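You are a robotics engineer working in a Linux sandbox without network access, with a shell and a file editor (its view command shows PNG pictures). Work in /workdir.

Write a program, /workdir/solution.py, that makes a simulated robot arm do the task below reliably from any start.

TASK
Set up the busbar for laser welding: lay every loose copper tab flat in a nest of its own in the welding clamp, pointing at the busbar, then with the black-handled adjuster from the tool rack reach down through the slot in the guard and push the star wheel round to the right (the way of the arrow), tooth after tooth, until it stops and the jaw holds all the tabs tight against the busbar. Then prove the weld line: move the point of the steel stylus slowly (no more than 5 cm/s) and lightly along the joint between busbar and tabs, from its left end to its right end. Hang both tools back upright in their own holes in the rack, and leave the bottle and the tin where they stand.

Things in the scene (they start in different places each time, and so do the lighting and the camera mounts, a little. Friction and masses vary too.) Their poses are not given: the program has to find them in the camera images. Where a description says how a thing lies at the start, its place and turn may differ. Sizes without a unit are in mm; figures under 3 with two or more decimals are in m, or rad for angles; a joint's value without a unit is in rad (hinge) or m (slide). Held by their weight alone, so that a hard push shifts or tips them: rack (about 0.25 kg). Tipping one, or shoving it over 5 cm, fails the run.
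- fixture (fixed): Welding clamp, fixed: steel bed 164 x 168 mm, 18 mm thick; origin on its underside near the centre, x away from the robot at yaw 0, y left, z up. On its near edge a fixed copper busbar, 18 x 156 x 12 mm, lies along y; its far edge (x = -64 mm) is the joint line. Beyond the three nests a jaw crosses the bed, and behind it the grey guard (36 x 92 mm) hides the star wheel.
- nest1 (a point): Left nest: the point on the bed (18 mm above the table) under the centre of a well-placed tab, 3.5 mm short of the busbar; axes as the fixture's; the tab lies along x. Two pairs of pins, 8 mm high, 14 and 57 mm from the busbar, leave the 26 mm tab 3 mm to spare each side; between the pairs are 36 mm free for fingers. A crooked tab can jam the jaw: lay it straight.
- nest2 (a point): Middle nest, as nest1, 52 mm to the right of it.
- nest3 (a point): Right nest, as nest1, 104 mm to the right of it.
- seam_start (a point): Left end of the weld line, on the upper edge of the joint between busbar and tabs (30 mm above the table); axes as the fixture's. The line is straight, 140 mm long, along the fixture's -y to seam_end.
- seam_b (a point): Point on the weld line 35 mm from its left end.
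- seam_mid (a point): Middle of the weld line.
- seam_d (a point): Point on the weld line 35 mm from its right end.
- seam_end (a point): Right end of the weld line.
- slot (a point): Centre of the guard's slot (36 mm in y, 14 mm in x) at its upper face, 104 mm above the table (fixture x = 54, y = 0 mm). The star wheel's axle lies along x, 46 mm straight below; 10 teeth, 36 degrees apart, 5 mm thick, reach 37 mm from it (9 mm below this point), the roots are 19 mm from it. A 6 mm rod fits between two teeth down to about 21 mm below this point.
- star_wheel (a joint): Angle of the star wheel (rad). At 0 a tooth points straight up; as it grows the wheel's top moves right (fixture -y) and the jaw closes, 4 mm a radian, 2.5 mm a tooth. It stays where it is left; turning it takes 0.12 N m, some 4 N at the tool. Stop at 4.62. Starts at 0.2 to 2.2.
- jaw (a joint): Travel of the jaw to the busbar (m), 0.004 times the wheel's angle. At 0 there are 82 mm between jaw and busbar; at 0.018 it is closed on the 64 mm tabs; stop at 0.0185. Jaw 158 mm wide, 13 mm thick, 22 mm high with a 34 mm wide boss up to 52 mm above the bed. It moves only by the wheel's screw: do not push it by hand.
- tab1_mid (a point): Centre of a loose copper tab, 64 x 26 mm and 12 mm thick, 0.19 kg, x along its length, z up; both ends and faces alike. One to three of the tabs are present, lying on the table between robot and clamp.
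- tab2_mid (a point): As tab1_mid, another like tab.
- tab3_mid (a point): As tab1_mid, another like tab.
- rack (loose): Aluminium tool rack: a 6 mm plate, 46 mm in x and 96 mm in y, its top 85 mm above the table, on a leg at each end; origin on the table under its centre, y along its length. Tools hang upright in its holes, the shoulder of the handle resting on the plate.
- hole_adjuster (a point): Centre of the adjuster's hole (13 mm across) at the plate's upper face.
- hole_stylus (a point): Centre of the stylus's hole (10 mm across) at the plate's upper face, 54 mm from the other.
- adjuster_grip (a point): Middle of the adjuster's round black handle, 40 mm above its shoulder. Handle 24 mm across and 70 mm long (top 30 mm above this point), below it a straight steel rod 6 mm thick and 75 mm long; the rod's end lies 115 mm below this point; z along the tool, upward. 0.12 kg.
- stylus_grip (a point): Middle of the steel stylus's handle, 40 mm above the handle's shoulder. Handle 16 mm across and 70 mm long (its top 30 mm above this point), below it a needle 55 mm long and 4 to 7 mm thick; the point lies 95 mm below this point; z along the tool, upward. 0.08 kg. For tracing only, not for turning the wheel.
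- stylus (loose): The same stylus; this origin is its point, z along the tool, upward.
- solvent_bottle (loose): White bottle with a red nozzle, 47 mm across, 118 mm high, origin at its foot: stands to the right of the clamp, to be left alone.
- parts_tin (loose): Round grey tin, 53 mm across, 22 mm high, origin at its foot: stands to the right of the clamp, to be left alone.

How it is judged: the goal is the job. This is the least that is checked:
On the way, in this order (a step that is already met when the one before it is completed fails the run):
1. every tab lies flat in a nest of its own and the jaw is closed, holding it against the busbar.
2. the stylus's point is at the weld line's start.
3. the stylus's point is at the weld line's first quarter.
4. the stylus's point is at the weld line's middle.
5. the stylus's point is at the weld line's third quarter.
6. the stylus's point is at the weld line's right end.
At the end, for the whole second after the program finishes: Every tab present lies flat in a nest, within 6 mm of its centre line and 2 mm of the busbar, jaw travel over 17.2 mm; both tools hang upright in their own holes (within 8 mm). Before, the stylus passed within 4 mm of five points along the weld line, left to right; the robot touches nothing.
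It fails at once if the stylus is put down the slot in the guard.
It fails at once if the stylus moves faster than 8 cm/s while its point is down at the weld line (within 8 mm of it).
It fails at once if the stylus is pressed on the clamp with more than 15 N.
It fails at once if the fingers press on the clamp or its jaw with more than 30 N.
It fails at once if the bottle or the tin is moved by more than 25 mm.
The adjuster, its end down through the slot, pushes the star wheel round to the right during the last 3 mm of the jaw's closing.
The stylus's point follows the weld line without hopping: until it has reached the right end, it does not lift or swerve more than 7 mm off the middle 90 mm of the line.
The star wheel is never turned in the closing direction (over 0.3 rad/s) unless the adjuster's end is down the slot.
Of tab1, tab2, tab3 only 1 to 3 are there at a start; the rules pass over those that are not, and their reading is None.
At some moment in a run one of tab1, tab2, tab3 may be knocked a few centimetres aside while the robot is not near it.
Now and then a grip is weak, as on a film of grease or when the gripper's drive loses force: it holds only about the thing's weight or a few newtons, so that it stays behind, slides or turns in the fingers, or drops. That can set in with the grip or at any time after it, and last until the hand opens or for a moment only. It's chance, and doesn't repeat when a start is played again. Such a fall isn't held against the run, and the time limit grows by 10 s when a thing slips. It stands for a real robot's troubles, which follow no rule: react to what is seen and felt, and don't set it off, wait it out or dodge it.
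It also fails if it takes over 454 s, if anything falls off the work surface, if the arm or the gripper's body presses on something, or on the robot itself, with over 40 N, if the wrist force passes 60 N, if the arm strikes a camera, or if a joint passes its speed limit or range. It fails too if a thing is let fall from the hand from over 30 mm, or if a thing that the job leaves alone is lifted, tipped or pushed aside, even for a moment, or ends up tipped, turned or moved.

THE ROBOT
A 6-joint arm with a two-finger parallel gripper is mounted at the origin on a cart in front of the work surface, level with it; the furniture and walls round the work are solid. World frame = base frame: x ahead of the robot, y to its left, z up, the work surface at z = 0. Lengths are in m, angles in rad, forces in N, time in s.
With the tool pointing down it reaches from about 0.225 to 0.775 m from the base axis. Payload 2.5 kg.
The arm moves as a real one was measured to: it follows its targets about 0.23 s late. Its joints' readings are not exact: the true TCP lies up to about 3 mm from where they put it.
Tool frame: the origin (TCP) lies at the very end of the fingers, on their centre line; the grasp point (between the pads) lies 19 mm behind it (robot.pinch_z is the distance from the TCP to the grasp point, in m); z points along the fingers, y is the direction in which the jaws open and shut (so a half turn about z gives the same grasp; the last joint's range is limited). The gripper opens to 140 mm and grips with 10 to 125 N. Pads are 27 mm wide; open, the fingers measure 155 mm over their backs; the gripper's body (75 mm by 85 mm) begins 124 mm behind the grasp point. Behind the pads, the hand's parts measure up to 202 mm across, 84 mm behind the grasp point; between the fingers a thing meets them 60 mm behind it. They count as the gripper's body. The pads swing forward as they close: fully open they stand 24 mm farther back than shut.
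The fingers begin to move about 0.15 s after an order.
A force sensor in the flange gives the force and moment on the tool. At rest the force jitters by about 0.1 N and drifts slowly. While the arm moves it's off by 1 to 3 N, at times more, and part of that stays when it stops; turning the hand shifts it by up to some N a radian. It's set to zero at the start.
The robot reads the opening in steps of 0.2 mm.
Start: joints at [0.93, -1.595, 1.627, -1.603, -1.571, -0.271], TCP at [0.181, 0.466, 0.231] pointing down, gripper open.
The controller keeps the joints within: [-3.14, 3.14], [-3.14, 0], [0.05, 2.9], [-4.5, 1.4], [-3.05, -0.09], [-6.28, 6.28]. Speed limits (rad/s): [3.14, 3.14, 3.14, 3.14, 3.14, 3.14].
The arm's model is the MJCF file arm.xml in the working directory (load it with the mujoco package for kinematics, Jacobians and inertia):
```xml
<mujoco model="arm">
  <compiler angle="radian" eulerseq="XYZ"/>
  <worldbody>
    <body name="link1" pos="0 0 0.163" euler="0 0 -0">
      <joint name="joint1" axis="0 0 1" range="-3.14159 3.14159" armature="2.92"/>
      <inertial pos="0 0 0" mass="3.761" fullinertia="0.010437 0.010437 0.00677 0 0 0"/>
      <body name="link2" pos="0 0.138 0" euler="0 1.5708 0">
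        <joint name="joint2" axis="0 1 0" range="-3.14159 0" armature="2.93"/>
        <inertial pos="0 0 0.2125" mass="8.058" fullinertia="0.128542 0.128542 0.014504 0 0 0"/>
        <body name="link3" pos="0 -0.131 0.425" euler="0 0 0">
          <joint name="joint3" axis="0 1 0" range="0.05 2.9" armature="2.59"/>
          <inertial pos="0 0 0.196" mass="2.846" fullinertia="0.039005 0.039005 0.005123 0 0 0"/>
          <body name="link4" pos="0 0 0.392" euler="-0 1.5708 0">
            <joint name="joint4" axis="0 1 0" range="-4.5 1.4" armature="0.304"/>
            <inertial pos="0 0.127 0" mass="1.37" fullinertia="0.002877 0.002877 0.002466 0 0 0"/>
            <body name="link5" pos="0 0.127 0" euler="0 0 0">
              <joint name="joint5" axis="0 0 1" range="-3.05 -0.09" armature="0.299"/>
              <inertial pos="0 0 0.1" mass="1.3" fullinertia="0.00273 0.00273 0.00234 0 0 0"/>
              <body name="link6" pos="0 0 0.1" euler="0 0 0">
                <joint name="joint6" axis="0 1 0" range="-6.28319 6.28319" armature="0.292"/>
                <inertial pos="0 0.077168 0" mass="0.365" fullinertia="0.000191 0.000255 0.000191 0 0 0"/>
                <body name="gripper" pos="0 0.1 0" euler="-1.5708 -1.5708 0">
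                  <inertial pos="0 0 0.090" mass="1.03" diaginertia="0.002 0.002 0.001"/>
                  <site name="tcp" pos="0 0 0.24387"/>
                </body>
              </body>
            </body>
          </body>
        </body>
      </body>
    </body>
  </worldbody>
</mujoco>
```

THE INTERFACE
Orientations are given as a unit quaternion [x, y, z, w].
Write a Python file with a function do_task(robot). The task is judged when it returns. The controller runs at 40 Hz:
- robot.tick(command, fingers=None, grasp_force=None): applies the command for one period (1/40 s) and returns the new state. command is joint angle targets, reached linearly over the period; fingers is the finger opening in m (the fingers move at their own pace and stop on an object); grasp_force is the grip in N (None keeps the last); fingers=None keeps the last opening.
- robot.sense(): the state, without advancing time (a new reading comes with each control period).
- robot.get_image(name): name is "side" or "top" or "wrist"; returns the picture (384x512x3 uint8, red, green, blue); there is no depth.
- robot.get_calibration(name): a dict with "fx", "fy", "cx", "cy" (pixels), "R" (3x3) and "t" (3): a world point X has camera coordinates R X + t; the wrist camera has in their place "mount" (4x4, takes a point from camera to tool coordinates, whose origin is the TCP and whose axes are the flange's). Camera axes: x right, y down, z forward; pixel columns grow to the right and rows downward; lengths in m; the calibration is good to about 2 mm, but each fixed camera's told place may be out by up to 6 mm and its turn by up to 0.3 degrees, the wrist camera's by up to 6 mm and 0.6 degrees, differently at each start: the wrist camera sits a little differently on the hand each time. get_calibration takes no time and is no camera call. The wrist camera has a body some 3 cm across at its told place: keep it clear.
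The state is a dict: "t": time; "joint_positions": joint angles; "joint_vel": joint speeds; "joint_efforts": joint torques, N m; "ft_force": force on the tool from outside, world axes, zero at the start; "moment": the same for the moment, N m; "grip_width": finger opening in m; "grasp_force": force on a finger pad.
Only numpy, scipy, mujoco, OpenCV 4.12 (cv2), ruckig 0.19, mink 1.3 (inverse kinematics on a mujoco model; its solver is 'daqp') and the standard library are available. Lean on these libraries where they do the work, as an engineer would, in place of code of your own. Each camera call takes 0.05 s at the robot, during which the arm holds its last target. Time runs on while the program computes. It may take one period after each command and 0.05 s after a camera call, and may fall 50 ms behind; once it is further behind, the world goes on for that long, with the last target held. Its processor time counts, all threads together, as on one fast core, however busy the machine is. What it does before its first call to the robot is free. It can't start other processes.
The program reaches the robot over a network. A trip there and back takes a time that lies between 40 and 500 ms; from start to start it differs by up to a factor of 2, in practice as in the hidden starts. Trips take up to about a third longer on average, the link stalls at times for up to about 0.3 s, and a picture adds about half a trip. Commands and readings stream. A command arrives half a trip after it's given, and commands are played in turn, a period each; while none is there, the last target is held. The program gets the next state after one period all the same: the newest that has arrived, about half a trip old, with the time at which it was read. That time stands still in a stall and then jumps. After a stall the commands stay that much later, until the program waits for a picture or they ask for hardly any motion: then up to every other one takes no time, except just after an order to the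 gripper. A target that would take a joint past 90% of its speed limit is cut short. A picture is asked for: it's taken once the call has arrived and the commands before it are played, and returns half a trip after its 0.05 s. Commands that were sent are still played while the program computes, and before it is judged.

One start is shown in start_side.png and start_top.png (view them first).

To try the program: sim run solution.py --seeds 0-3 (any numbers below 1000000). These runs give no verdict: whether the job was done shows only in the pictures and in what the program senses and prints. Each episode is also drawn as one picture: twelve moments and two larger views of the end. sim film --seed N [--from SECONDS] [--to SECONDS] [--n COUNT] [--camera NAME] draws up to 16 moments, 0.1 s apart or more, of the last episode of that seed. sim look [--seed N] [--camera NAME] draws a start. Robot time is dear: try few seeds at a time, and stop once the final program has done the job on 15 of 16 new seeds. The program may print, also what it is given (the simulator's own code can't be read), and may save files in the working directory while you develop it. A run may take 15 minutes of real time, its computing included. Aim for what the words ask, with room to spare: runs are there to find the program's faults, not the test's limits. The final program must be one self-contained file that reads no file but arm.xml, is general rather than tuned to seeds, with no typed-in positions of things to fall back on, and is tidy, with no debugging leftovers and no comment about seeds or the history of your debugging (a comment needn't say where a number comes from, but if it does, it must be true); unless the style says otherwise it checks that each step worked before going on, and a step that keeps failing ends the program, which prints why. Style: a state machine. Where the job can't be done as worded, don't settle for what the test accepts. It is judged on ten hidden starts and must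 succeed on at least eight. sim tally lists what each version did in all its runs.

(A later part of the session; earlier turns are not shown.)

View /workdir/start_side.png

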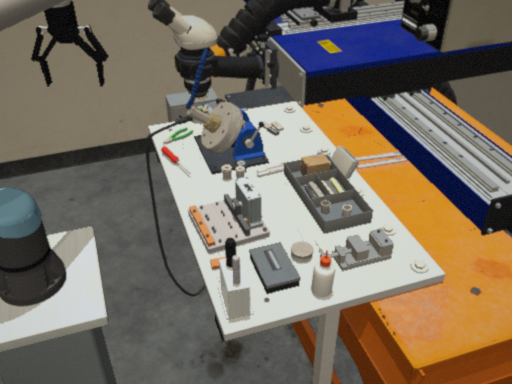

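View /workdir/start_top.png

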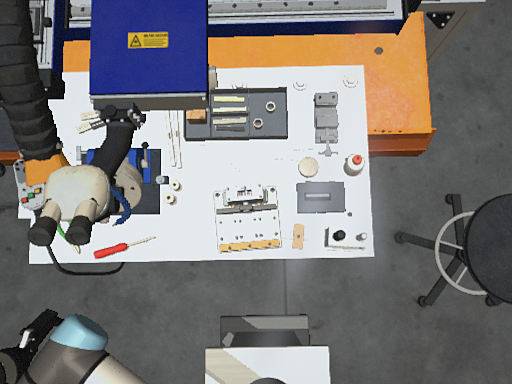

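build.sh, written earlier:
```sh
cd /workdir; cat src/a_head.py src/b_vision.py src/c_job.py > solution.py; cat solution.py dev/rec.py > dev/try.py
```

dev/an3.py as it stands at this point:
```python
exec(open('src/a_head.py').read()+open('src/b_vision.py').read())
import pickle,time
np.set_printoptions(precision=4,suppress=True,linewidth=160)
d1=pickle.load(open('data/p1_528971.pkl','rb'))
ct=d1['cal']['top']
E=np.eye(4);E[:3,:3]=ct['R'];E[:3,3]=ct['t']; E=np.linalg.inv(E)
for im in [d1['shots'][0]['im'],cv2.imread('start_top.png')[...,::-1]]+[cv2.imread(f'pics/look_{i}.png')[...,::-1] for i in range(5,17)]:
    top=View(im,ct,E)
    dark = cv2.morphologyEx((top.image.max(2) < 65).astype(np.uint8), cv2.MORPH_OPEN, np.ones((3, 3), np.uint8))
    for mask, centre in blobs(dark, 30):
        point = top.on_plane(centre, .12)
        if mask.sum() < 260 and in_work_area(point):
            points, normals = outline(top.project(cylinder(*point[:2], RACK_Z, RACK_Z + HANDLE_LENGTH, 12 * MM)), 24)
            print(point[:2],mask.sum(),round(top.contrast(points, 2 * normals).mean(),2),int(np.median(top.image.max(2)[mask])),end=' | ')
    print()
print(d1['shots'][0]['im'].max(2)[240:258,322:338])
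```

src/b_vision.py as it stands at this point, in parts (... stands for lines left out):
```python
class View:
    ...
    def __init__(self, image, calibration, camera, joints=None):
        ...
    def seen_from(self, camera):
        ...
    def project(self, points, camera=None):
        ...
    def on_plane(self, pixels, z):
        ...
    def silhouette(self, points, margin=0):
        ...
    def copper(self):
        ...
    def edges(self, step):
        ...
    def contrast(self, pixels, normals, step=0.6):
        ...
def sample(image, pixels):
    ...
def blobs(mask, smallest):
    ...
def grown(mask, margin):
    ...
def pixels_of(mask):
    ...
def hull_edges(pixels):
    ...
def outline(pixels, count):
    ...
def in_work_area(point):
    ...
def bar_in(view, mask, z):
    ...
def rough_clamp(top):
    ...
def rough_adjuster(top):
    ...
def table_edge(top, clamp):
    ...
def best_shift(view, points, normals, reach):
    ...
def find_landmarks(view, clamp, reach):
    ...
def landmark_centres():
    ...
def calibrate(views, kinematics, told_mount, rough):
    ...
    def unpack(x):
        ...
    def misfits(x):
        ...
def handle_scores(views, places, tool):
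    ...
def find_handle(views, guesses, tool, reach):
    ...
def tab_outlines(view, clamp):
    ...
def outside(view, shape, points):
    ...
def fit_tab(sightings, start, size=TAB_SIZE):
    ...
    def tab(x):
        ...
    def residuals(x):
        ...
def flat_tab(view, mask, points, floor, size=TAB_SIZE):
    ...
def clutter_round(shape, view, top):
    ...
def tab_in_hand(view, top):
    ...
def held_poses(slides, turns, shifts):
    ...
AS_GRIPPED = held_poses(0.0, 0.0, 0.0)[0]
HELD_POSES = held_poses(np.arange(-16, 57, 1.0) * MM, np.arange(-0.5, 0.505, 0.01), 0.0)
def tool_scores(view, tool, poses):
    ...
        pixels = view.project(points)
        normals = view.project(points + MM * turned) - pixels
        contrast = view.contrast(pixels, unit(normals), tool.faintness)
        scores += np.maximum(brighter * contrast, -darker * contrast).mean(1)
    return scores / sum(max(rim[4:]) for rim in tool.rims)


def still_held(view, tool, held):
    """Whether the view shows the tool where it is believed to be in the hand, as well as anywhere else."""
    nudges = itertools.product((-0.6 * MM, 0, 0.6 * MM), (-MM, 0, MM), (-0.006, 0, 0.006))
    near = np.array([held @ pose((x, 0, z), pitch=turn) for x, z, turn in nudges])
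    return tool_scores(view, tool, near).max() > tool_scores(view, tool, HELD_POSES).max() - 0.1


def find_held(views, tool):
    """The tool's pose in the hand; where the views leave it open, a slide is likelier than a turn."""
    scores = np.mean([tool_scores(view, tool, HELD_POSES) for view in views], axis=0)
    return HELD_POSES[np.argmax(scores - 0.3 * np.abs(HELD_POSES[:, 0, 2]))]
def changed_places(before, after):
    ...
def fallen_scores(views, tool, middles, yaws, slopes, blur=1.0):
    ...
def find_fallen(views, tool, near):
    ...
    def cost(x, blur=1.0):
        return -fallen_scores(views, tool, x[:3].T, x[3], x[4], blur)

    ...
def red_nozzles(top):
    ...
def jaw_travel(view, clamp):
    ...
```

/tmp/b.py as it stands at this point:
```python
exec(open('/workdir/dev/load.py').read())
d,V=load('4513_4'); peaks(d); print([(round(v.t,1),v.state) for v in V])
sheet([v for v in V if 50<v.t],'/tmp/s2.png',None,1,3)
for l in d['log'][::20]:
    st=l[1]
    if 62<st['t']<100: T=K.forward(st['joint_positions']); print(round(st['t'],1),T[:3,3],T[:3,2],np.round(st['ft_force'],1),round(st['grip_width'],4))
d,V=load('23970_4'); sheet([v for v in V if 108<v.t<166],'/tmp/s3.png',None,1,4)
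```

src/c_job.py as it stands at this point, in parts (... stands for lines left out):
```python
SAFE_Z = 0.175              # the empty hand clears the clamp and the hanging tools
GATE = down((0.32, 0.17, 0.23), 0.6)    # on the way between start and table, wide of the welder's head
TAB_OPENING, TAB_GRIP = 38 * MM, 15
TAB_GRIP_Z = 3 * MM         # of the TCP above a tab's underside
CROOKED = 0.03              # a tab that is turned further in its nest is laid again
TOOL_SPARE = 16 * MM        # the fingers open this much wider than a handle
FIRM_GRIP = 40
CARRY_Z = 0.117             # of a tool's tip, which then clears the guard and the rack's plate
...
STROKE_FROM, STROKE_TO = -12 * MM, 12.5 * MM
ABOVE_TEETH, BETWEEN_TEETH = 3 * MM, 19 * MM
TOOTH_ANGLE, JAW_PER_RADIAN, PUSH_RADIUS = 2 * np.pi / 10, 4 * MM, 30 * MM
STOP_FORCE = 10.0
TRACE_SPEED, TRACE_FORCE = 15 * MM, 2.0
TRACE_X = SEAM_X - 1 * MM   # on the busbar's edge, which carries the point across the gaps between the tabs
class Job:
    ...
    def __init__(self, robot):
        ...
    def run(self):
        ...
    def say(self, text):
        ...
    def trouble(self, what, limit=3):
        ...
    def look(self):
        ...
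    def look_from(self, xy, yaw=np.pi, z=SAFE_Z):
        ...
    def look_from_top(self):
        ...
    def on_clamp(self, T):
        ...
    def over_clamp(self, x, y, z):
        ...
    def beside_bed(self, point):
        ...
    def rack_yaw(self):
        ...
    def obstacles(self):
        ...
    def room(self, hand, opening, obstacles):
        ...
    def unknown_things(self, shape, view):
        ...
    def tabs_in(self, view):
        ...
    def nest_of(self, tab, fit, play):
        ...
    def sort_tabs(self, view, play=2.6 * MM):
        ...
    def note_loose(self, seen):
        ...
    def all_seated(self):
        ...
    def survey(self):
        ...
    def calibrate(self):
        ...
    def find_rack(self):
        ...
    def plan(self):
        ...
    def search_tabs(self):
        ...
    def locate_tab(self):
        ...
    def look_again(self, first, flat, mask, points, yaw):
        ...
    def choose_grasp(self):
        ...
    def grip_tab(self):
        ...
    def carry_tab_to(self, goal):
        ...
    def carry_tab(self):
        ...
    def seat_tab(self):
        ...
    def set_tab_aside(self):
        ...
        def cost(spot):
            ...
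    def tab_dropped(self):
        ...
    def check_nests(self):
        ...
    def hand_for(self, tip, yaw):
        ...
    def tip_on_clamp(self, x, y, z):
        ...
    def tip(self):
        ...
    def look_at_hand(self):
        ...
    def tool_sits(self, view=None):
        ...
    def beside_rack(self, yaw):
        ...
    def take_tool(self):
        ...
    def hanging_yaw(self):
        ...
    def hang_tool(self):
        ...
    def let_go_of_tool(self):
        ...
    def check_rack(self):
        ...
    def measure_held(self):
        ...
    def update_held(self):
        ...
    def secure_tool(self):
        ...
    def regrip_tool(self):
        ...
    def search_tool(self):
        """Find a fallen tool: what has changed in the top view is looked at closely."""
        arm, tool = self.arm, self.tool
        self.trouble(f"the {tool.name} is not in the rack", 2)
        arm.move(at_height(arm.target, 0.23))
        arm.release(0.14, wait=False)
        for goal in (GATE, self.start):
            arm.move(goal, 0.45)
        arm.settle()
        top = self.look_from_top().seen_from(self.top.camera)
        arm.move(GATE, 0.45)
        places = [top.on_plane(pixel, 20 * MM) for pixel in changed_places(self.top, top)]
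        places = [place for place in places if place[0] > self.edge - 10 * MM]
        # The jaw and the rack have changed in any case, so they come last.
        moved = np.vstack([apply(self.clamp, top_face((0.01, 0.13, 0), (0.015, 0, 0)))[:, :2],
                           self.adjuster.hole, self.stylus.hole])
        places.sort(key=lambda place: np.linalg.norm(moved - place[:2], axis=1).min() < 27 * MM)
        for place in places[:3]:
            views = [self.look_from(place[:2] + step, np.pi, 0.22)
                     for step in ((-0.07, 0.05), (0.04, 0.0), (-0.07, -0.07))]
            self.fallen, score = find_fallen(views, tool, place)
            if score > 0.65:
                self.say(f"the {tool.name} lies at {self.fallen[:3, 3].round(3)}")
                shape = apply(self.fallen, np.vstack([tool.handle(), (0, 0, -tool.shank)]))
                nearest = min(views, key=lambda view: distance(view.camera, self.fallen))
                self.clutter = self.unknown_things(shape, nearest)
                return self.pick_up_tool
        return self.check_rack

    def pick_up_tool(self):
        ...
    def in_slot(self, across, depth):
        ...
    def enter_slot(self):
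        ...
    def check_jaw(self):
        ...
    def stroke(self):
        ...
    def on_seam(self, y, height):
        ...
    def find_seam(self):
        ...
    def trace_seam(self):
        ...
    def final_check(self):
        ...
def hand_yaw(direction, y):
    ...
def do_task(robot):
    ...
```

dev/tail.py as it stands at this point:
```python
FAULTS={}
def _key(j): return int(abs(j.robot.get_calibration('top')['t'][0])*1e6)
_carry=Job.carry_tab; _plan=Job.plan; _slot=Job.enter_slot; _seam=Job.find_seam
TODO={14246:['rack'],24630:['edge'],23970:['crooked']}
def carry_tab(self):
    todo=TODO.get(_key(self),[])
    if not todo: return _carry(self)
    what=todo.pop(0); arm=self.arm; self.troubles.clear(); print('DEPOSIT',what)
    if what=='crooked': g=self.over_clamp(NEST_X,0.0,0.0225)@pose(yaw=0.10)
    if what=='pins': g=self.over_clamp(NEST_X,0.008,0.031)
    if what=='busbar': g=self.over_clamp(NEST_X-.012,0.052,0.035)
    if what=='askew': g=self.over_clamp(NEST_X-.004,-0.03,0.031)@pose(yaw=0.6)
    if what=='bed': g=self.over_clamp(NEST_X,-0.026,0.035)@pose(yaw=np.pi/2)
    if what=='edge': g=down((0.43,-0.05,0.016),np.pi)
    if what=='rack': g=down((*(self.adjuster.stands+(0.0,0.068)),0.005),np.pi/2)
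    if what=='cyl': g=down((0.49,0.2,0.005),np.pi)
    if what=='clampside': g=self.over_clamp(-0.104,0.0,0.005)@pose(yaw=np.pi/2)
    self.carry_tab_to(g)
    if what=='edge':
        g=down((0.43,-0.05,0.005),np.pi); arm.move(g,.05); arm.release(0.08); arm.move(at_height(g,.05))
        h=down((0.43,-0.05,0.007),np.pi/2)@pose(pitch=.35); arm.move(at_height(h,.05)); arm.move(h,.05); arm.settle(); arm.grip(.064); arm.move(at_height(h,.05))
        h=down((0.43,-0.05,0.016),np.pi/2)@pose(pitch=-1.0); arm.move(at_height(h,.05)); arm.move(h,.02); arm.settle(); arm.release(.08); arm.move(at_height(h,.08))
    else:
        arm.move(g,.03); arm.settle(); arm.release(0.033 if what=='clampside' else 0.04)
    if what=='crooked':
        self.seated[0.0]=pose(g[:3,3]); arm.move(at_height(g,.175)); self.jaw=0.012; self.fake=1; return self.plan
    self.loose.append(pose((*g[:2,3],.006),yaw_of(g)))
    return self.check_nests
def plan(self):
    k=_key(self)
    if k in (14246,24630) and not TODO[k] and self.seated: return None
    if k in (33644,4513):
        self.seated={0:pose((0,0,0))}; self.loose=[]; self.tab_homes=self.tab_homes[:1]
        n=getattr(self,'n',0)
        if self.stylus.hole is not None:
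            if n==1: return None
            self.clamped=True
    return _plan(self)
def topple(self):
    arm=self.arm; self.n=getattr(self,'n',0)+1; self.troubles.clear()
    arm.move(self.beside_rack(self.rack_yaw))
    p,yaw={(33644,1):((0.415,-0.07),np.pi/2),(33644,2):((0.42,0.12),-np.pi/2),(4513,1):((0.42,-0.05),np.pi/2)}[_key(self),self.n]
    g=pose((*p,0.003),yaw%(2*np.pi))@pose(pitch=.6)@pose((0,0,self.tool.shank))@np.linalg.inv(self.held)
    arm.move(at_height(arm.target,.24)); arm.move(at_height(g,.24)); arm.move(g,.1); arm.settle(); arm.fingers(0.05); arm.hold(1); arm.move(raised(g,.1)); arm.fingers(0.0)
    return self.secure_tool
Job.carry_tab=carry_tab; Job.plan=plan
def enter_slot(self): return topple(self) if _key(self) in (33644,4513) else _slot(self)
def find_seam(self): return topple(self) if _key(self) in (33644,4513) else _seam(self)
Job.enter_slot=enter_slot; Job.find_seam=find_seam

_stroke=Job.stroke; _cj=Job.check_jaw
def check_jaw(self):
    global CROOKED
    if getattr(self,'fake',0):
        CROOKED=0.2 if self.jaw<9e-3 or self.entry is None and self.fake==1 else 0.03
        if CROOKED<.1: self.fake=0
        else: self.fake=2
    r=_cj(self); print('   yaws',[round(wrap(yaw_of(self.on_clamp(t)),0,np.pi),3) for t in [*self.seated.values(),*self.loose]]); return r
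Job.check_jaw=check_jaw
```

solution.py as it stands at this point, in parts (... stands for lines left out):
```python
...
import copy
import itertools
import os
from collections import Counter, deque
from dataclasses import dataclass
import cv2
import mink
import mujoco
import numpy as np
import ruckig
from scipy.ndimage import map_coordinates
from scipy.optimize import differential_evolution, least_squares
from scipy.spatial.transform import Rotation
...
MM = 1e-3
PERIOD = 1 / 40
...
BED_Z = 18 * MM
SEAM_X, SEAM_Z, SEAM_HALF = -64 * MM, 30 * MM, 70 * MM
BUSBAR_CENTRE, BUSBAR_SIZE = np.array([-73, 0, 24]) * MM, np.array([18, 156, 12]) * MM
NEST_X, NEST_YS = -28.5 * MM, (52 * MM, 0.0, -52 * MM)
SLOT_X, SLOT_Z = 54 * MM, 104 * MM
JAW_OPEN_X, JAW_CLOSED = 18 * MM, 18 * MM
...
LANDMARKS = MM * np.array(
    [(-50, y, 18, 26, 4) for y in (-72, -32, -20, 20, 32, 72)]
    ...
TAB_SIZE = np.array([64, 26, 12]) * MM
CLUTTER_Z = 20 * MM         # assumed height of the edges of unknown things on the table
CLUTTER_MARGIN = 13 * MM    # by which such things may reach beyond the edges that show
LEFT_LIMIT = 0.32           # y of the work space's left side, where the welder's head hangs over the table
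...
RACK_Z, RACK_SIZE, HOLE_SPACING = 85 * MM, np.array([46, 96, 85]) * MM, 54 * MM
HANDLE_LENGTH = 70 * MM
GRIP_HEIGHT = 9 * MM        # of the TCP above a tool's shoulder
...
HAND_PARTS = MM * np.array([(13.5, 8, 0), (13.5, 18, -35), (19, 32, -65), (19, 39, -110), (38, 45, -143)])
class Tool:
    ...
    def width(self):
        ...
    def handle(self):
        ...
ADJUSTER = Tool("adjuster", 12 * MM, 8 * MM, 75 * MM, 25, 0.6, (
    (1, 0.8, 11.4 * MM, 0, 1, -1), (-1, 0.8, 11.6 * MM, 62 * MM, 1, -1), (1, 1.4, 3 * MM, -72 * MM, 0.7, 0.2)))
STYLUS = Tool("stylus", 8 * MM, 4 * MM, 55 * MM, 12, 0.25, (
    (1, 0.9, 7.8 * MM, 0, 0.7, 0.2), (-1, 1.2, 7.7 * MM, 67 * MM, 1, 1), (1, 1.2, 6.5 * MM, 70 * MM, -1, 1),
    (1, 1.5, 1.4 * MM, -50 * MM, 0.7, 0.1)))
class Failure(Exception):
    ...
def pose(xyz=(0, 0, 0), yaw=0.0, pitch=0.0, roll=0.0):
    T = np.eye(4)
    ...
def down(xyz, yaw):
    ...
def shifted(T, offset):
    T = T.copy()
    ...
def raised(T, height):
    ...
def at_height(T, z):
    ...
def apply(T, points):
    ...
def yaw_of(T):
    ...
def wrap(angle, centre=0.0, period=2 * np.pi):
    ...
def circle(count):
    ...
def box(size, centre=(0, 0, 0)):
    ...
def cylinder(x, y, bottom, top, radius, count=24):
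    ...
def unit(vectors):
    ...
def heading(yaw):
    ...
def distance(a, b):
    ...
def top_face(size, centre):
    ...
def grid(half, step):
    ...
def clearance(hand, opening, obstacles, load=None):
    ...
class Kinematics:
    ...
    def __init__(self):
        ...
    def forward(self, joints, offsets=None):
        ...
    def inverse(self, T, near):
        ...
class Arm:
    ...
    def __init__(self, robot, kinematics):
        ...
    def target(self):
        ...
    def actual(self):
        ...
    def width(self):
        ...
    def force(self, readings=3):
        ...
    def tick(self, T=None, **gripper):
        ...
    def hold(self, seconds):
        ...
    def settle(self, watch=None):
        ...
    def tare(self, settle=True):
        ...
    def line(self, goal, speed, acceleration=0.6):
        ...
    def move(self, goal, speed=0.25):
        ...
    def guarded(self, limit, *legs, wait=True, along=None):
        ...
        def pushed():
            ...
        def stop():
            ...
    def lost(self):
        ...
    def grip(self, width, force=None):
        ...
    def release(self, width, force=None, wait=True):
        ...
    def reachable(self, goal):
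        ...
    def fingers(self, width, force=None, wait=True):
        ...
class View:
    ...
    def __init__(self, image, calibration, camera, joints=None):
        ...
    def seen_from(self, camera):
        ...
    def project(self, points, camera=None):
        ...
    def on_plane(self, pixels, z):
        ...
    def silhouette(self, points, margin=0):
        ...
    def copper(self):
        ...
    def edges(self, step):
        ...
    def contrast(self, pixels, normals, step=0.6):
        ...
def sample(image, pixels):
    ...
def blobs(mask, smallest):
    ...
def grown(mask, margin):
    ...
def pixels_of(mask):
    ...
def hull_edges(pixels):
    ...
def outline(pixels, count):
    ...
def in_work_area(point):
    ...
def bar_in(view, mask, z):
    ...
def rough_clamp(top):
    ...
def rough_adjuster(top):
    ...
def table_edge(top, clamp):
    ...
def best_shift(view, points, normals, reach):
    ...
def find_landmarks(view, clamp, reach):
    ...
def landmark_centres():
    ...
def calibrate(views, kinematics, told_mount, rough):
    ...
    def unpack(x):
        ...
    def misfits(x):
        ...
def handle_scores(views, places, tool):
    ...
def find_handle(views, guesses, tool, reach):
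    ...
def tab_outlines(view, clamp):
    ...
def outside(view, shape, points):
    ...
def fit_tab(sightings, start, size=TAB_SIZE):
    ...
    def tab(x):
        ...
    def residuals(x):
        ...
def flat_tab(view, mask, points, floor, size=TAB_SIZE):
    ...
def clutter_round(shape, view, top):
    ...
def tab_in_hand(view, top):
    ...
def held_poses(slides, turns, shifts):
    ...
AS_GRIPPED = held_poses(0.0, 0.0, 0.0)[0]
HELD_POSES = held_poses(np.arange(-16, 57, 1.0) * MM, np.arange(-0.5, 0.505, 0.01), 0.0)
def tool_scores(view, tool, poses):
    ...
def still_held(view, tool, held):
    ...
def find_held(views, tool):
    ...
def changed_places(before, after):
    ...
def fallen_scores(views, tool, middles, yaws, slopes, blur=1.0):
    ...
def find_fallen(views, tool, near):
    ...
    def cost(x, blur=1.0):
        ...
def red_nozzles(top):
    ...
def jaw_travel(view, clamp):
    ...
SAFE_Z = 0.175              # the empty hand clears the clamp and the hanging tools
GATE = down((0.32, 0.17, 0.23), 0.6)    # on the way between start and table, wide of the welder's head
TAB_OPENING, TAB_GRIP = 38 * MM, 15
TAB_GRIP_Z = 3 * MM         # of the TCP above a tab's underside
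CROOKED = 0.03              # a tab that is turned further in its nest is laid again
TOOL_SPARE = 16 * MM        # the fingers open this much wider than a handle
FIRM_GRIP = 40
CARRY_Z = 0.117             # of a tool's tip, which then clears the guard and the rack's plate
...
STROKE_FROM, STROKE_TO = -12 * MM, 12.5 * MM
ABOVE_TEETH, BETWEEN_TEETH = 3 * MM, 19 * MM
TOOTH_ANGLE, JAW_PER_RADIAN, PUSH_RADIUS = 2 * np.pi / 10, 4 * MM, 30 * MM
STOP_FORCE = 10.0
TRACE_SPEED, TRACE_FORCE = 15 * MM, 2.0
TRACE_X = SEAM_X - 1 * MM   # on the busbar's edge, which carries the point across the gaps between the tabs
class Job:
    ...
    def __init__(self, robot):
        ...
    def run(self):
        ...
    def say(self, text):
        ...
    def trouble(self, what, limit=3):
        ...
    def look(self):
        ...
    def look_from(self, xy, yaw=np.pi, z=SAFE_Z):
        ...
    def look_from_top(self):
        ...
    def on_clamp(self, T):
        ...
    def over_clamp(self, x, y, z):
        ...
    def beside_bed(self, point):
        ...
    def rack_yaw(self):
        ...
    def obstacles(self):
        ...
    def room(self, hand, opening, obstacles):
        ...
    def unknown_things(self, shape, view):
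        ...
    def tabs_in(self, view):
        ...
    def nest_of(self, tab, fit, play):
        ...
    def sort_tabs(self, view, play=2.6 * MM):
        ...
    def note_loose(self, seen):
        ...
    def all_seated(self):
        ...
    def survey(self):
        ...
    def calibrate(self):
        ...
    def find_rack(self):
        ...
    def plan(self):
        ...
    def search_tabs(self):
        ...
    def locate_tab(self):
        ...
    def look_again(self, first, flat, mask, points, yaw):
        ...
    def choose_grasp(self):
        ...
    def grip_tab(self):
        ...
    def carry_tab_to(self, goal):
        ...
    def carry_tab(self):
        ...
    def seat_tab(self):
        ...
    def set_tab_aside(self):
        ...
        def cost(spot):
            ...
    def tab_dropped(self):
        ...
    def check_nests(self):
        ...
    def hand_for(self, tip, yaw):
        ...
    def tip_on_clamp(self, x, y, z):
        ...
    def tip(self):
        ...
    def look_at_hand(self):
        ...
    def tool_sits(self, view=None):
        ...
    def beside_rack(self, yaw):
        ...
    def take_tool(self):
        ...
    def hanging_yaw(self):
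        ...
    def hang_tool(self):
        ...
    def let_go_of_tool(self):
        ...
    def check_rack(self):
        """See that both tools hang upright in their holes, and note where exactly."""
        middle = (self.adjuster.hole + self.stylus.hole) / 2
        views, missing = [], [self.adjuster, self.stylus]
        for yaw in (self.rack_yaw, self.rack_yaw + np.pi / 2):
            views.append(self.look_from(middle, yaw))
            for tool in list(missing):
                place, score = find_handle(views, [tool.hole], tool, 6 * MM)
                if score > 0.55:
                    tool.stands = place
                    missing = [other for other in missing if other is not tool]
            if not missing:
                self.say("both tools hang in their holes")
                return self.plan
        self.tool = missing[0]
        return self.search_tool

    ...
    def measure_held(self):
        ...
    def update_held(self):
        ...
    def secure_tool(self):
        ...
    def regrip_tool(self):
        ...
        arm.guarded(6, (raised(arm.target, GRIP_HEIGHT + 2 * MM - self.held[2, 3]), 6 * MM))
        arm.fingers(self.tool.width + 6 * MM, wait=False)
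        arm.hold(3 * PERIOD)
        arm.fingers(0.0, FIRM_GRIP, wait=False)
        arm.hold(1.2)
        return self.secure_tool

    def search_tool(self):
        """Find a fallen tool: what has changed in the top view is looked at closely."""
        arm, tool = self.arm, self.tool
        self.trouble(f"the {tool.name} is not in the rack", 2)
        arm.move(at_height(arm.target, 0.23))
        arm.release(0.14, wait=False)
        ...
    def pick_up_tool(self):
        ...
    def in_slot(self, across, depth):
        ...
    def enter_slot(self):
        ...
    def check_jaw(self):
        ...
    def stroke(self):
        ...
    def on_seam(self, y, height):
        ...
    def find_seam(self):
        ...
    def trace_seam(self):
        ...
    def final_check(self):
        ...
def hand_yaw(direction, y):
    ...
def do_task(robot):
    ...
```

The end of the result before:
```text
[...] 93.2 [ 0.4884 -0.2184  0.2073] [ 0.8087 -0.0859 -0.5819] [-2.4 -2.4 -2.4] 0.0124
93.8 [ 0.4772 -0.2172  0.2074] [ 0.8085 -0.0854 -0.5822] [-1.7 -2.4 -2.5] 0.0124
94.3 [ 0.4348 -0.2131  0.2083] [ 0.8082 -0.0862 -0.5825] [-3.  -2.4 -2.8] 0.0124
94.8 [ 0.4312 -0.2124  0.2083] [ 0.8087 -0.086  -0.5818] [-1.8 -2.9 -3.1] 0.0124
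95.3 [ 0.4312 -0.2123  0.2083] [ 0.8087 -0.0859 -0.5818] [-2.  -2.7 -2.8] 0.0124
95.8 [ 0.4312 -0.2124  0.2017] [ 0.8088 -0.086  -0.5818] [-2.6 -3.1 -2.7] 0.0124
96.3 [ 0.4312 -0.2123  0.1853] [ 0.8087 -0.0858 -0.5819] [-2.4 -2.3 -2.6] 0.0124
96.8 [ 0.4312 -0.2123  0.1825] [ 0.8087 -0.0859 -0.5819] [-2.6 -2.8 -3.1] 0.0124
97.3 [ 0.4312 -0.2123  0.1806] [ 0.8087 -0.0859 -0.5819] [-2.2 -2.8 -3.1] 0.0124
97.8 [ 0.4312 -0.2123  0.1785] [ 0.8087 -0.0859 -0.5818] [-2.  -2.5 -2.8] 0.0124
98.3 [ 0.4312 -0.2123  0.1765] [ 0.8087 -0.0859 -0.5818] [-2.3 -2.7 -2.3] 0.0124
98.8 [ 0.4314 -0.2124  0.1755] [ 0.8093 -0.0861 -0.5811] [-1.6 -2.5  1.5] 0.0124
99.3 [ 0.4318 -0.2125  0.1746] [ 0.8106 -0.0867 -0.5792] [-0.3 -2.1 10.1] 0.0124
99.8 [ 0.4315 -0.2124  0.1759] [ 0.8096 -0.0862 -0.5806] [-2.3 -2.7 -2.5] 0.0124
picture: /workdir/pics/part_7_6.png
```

```bash
cd /workdir && cat > /tmp/sub.py <<'E'
def sub(fn,pairs):
    s=open(fn).read()
    for a,b in pairs:
        assert s.count(a)==1,(s.count(a),a)
        s=s.replace(a,b)
    open(fn,'w').write(s)
E
python3 - <<'E'
exec(open('/tmp/sub.py').read())
sub('src/b_vision.py',[
('''def still_held(view, tool, held):
    """Whether the view shows the tool where it is believed to be in the hand, as well as anywhere else."""
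''','''def still_held(view, tool, held):
    """Whether the view shows the tool where it is believed to be in the hand, as well as anywhere else.

    Edges behind the tool can pass for a turned tool, so a turn needs more proof than a slide.
    """
'''),
("""    return tool_scores(view, tool, near).max() > tool_scores(view, tool, HELD_POSES).max() - 0.1
""","""    doubt = 0.1 + np.minimum(1.5 * np.abs(HELD_POSES[:, 0, 2] - held[0, 2]), 0.12)
    return tool_scores(view, tool, near).max() > (tool_scores(view, tool, HELD_POSES) - doubt).max()
"""),
("""        return -fallen_scores(views, tool, x[:3].T, x[3], x[4], blur)
""","""        sunk = tool.radius * np.cos(x[4]) + 0.45 * HANDLE_LENGTH * np.abs(np.sin(x[4])) - x[2]
        sunk = np.maximum(sunk, (HANDLE_LENGTH / 2 + tool.shank) * np.sin(x[4]) - x[2])     # into the table
        return 100 * np.maximum(sunk - 1.5 * MM, 0) - fallen_scores(views, tool, x[:3].T, x[3], x[4], blur)
"""),
])
E
sh dev/build.sh; cat > /tmp/b.py <<'E'
exec(open('/workdir/dev/load.py').read())
for key in ('4513_4','4513_3','33644_3','4513_2','33644_2','23970_3','21176_3','23970_2'):
    d,V=load(key); V=[v for v in V if v.state=='search_tool']
    for i in range(0,len(V)-2,3):
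        W=V[i:i+3]; near=W[1].camera[:2,3]-(0.04,0)
        for tool in (STYLUS,ADJUSTER):
            T,s=find_fallen(W,tool,near); print(key,i,tool.name,near,T[:3,3],T[:3,2],round(s,2))
            if key=='4513_4' and tool is STYLUS:
                def draw(v,im,f):
                    for q in f(v.project(apply(T,np.vstack([tool.handle(),(0,0,-tool.shank)])))): cv2.circle(im,tuple(map(int,q)),1,(0,0,255),-1)
                sheet(W,'/tmp/s2.png',(130,20,400,260),2,3,draw)
E
python3 /tmp/b.py
```

View /tmp/s2.png

View /tmp/s3.png

```text
4513_4 0 stylus [0.4137 0.0064] [ 0.4197 -0.0188  0.008 ] [0.0062 1.     0.    ] 0.69
4513_4 0 adjuster [0.4137 0.0064] [0.4653 0.0679 0.0638] [-0.2311 -0.5066  0.8307] 0.38
4513_3 0 stylus [ 0.4157 -0.003 ] [0.4156 0.0392 0.008 ] [-0.0874 -0.9962  0.    ] 0.72
4513_3 0 adjuster [ 0.4157 -0.003 ] [0.4193 0.0382 0.012 ] [-0.1027 -0.9947  0.    ] 0.76
4513_3 3 stylus [ 0.4427 -0.2314] [ 0.4911 -0.1648  0.0211] [-0.1019 -0.9901  0.0966] 0.56
4513_3 3 adjuster [ 0.4427 -0.2314] [ 0.4884 -0.1577  0.0222] [-0.1996 -0.928   0.3147] 0.39
33644_3 0 stylus [0.4153 0.0063] [ 0.4133 -0.0054  0.0108] [-0.0177  0.994   0.1077] 0.68
33644_3 0 adjuster [0.4153 0.0063] [ 0.4159 -0.0056  0.012 ] [-0.0018  1.      0.    ] 0.78
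33644_3 3 stylus [0.4185 0.0543] [0.4198 0.0873 0.008 ] [-0.0031 -1.      0.    ] 0.76
33644_3 3 adjuster [0.4185 0.0543] [0.4681 0.0428 0.0416] [-0.1344 -0.94    0.3136] 0.4
4513_2 0 stylus [ 0.4159 -0.002 ] [0.4159 0.0387 0.008 ] [-0.0884 -0.9961  0.    ] 0.72
4513_2 0 adjuster [ 0.4159 -0.002 ] [0.4202 0.0385 0.012 ] [-0.1013 -0.9949  0.    ] 0.76
4513_2 3 stylus [ 0.4161 -0.0015] [0.416  0.0403 0.008 ] [-0.0704 -0.9975  0.    ] 0.71
4513_2 3 adjuster [ 0.4161 -0.0015] [0.4196 0.0392 0.012 ] [-0.0876 -0.9962  0.    ] 0.77
33644_2 0 stylus [0.4152 0.012 ] [ 0.4131 -0.0006  0.0106] [-0.0213  0.9937  0.1101] 0.69
33644_2 0 adjuster [0.4152 0.012 ] [ 0.4159 -0.0002  0.012 ] [0.0029 1.     0.    ] 0.8
33644_2 3 stylus [0.4156 0.0112] [0.4192 0.     0.008 ] [0.0322 0.9995 0.    ] 0.7
33644_2 3 adjuster [0.4156 0.0112] [0.4159 0.0006 0.012 ] [0.0147 0.9999 0.    ] 0.79
23970_2 0 stylus [ 0.4746 -0.0821] [ 0.4547 -0.0808  0.0165] [0.9948 0.0441 0.092 ] 0.68
23970_2 0 adjuster [ 0.4746 -0.0821] [ 0.4545 -0.0791  0.012 ] [0.9965 0.0832 0.    ] 0.78
```

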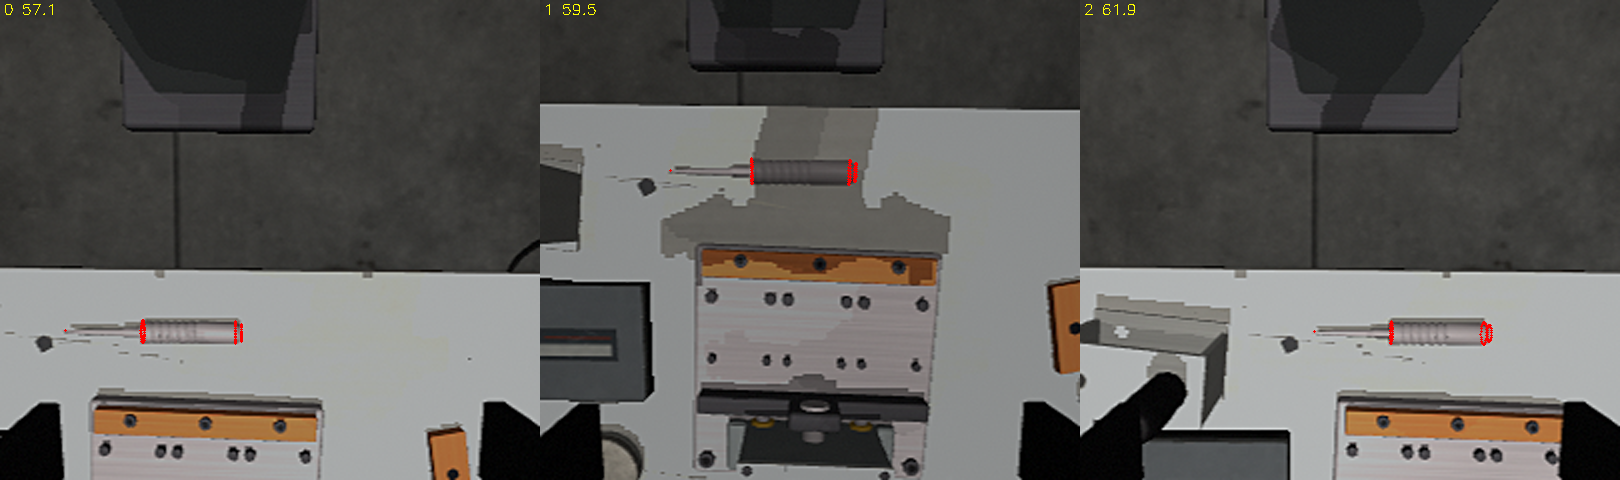

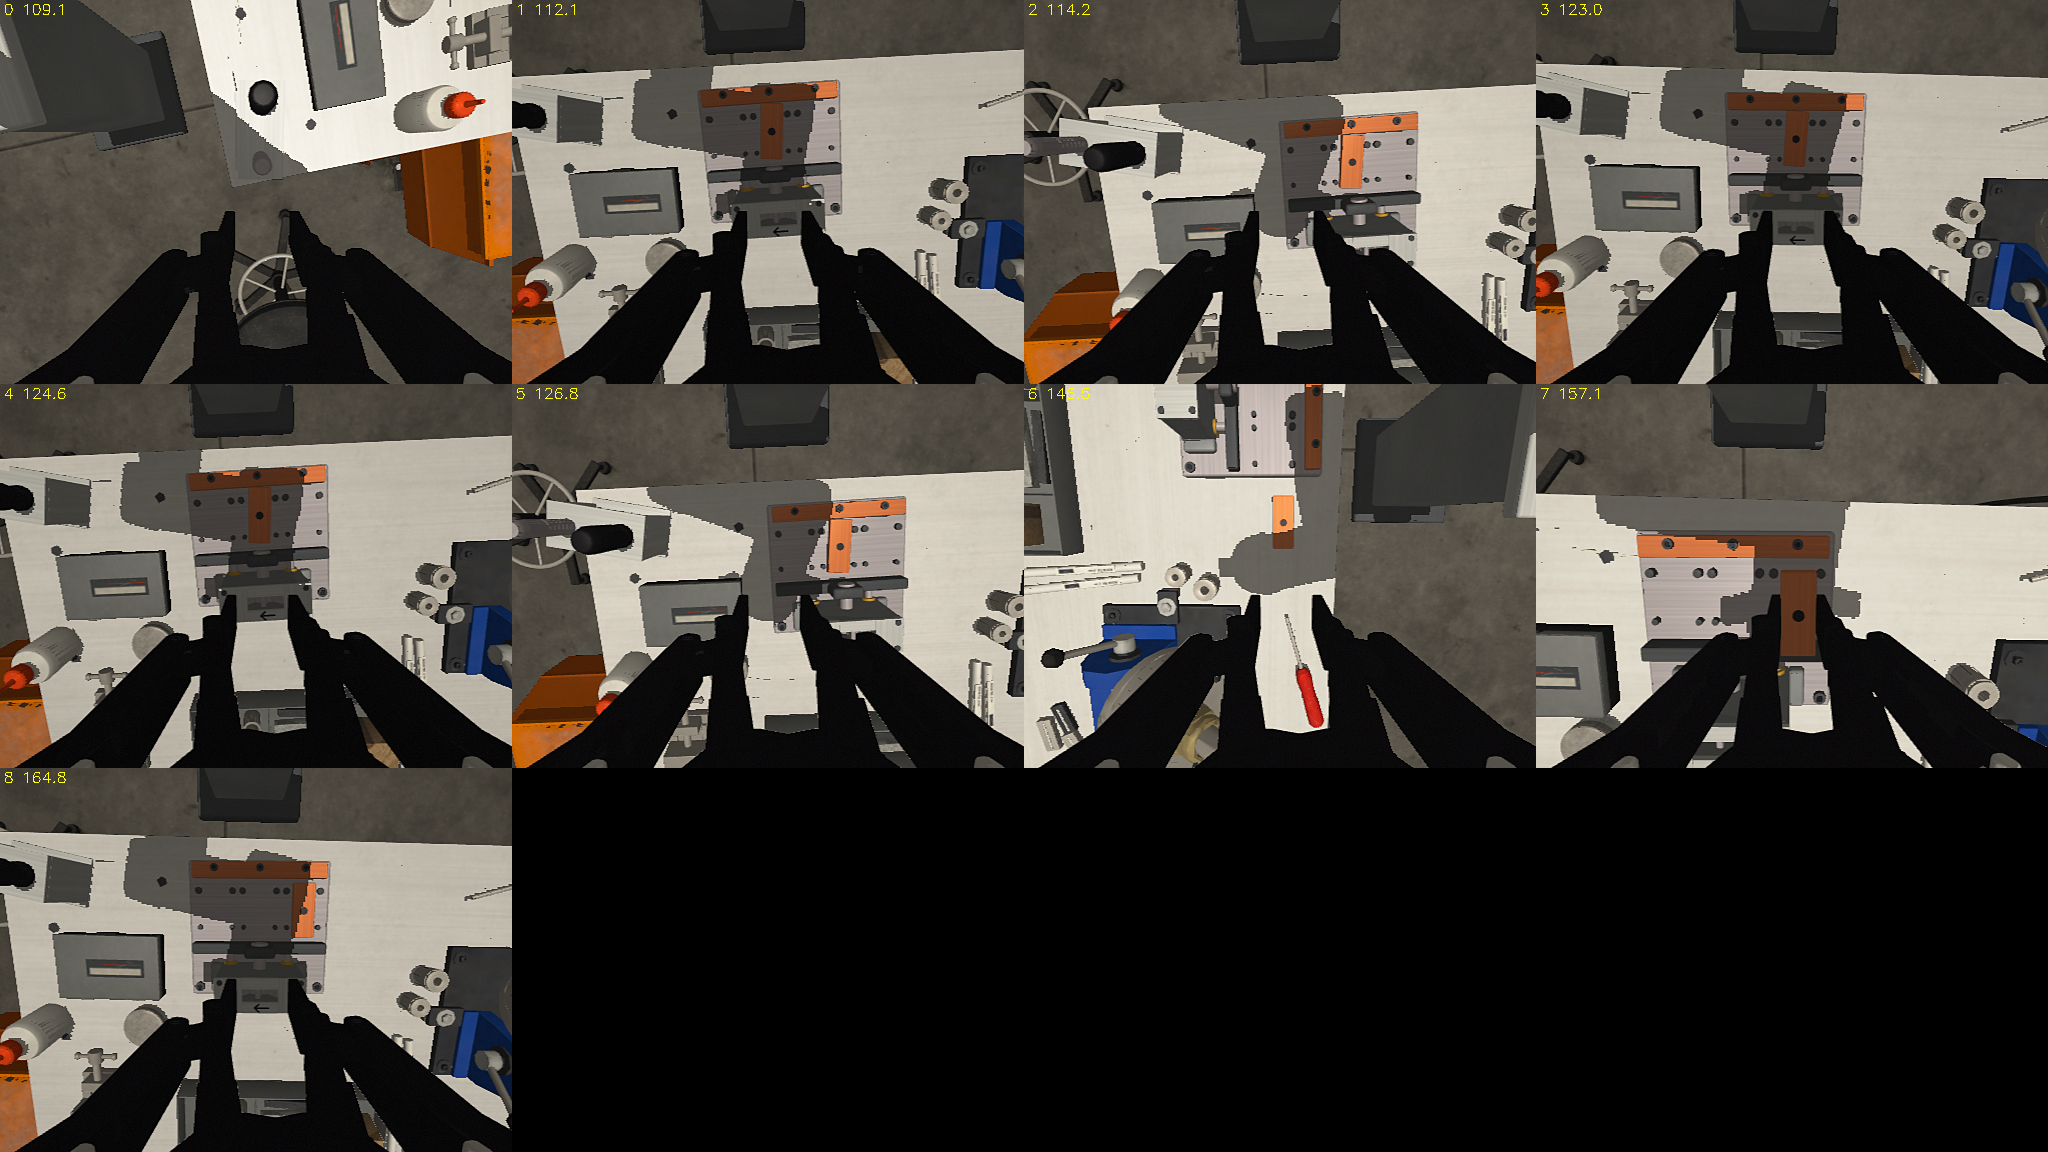

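```bash
cd /workdir && sed -i 's/if score > 0.65:/if score > 0.62:/' src/c_job.py && sh dev/build.sh && cat > /tmp/b.py <<'E'
exec(open('/workdir/dev/load.py').read())
d,V=load('23970_4'); C=np.linalg.inv(d['clamp'])
for l in d['log'][::8]:
    st=l[1]
    if 116.5<st['t']<120.5 or 129<st['t']<133: T=C@K.forward(st['joint_positions']); print(round(st['t'],1),T[:3,3]*1e3,round(yaw_of(T),3),np.round(st['ft_force'],1),round(st['grip_width'],4),round(st['grasp_force'],1))
j=job(d); j.jaw=.008
for a,b in ((112,115),(124,127)):
    v1,v2=[v for v in V if a<v.t<b]
    tab,fit,(m,p)=j.tabs_in(v1)[0]; j.look_from=lambda *a:v2
    t=j.look_again(v1,tab,m,p,0); print(fit,(C@tab)[:3,3],(C@t)[:3,3],t[:3,2],yaw_of(C@t))
E
python3 /tmp/b.py
sed -i "s/TODO={14246:\['rack'\],24630:\['edge'\],23970:\['crooked'\]}/TODO={33644:['edge']}/; s/if k in (14246,24630) and not/if k in (33644,) and not/; s/if k in (33644,4513):/if k in (4513,):/" dev/tail.py; cat dev/try.py dev/tail.py > dev/inject.py; sim run dev/inject.py --seeds 2,6
```

```text
116.7 [-31.0217   0.3525 106.8377] 3.066 [-1.4 -0.8 -0.5] 0.0381 0.0
116.9 [-31.0076   0.3587  88.8681] 3.066 [-1.4 -0.7 -0.3] 0.0381 0.0
117.1 [-31.0872   0.3731  61.4142] 3.066 [-1.6  0.5 -0.8] 0.0381 0.0
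117.3 [-31.3592   0.4311  46.1378] 3.066 [-1.3 -0.6 -0.7] 0.0381 0.0
117.5 [-31.3475   0.4379  41.4109] 3.066 [-1.5 -0.3  0.2] 0.0381 0.0
117.7 [-31.3544   0.445   38.0857] 3.066 [-1.4  0.  -0. ] 0.0381 0.0
117.9 [-31.3517   0.4443  35.5358] 3.066 [-2.  -0.3 -0.2] 0.0381 0.0
118.1 [-31.358    0.4459  31.8912] 3.066 [-1.8 -0.7 -0.3] 0.0381 0.0
118.3 [-31.3616   0.4372  29.6381] 3.066 [-1.9 -0.6 -0. ] 0.0381 0.0
118.5 [-31.3799   0.446   26.7014] 3.066 [-1.8 -0.2  0.3] 0.0381 0.0
118.7 [-31.3621   0.4373  26.1294] 3.066 [-1.5 -0.4  0.3] 0.0381 0.0
118.9 [-31.3598   0.4367  26.027 ] 3.066 [-1.6 -0.5  0.4] 0.0381 0.0
119.1 [-31.3602   0.4368  26.0031] 3.066 [-1.4 -0.1  0.3] 0.0371 0.0
119.3 [-31.2387   0.3895  26.12  ] 3.066 [-1.7 -0.3  2.3] 0.0249 16.6
119.6 [-31.2793   0.407   26.0576] 3.066 [-1.5 -0.3  0.7] 0.0254 7.3
119.8 [-31.2816   0.4076  26.0697] 3.066 [-1.2 -0.5  0.1] 0.0254 7.2
120.0 [-31.5214   0.4588  28.5831] 3.066 [-1.3 -0.2 -1.2] 0.0254 6.0
120.2 [-31.3118   0.4193  42.5528] 3.066 [-2.3 -0.6 -1.7] 0.0 0.0
120.4 [-31.176    0.3994  60.4345] 3.066 [-1.9 -0.6 -1. ] 0.0 0.0
129.1 [-31.0223  -0.6505 106.7875] 3.063 [-1.  -0.5 -0.9] 0.0381 0.0
129.3 [-31.0078  -0.6499  81.8638] 3.063 [-2.2  0.1  0.1] 0.0381 0.0
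129.5 [-31.1921  -0.6036  56.7497] 3.063 [-2.1 -0.6 -0.5] 0.0381 0.0
129.7 [-31.331   -0.5741  46.1973] 3.063 [-1.7  0.2 -0.3] 0.0381 0.0
129.9 [-31.3475  -0.5591  42.2556] 3.063 [-1.7 -0.1 -0.5] 0.0381 0.0
130.1 [-31.3508  -0.5625  39.5184] 3.063 [-1.5 -1.   0. ] 0.0381 0.0
130.3 [-31.3537  -0.563   36.3648] 3.063 [-1.5 -0.8 -1. ] 0.0381 0.0
130.5 [-31.3474  -0.5645  33.117 ] 3.063 [-1.1  0.2 -0.4] 0.0381 0.0
130.7 [-31.3544  -0.5628  30.6084] 3.063 [-1.7 -0.2  0.1] 0.0381 0.0
130.9 [-31.3863  -0.559   28.0849] 3.063 [-1.8  0.2 -0.3] 0.0381 0.0
131.1 [-31.3666  -0.564   27.4815] 3.063 [-1.6 -0.5 -0.2] 0.0381 0.0
131.2 [-31.3629  -0.5552  27.395 ] 3.063 [-1.1 -0.4  0. ] 0.0381 0.0
131.5 [-31.3562  -0.5666  27.3495] 3.063 [-1.2 -0.4 -0. ] 0.0381 0.0
131.7 [-31.2045  -0.5908  27.4724] 3.063 [-1.3 -0.4  1.6] 0.0246 16.8
131.9 [-31.1986  -0.5977  27.4789] 3.063 [-1.1 -0.3  1.7] 0.0246 16.8
132.1 [-31.2089  -0.6005  27.4725] 3.063 [-1.2 -0.2  1.4] 0.0246 16.8
132.2 [-31.2092  -0.595   27.4725] 3.063 [-1.3 -0.3  1.4] 0.0246 16.8
132.5 [-31.4555  -0.5184  31.3664] 3.063 [ 0.  -0.8 -3.5] 0.0246 16.5
132.7 [-31.4488  -0.5487  44.1195] 3.063 [-1.6 -0.6 -2.9] 0.0246 16.5
132.9 [-31.3324  -0.5509  54.3564] 3.063 [-1.4 -0.2 -2.6] 0.0246 16.5
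1.0 [-0.0314  0.0004  0.024 ] [-0.0314  0.0004  0.024 ] [0. 0. 1.] 3.0657883010116045
1.0 [-0.0312  0.0005  0.024 ] [-0.0314 -0.0006  0.0253] [-0.0179  0.2146  0.9765] 3.063304675523625
seed 2: stopped at 32.94 s: the force at the wrist passed 60 N (32.94 s, 0.18 s of it while the program computed)
  peaks (forces smoothed over 0.04 s; joint_speed as a share of its limit): {'wrist_N': 62.34, 'joint_speed': 0.5}
  printed:
    KEY 33644_4
       0.0 s  survey: 1 tabs
      14.3 s  calibrate: clamp at [0.5517 0.0271], yaw -0.109, jaw travel 5.8 mm
    DEPOSIT edge
    wall 69 cpu 3
seed 6: ran (140.6 s, 2.21 s of it while the program computed)
  peaks (forces smoothed over 0.04 s; joint_speed as a share of its limit): {'wrist_N': 3.73, 'joint_speed': 0.67}
  printed:
    KEY 4513_5
       0.0 s  survey: 1 tabs
      14.0 s  calibrate: clamp at [0.5553 0.0244], yaw -0.036, jaw travel 3.3 mm
      21.1 s  find_rack: adjuster at [ 0.4417 -0.1593], stylus at [ 0.436  -0.2129]
      39.1 s  secure_tool: the stylus has slipped or struck something
      45.8 s  search_tool: the stylus is not in the rack
      62.2 s  search_tool: the stylus lies at [ 0.42  -0.019  0.008]
      75.6 s  secure_tool: the stylus has slipped or struck something
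      84.6 s  search_tool: the stylus is not in the rack
     101.3 s  search_tool: the stylus lies at [ 0.42  -0.019  0.008]
     139.0 s  check_rack: both tools hang in their holes
    wall 293 cpu 18
seed 2 drawn, picture: /workdir/pics/film_40_2.png
seed 6 drawn, picture: /workdir/pics/film_40_6.png
2 run
```

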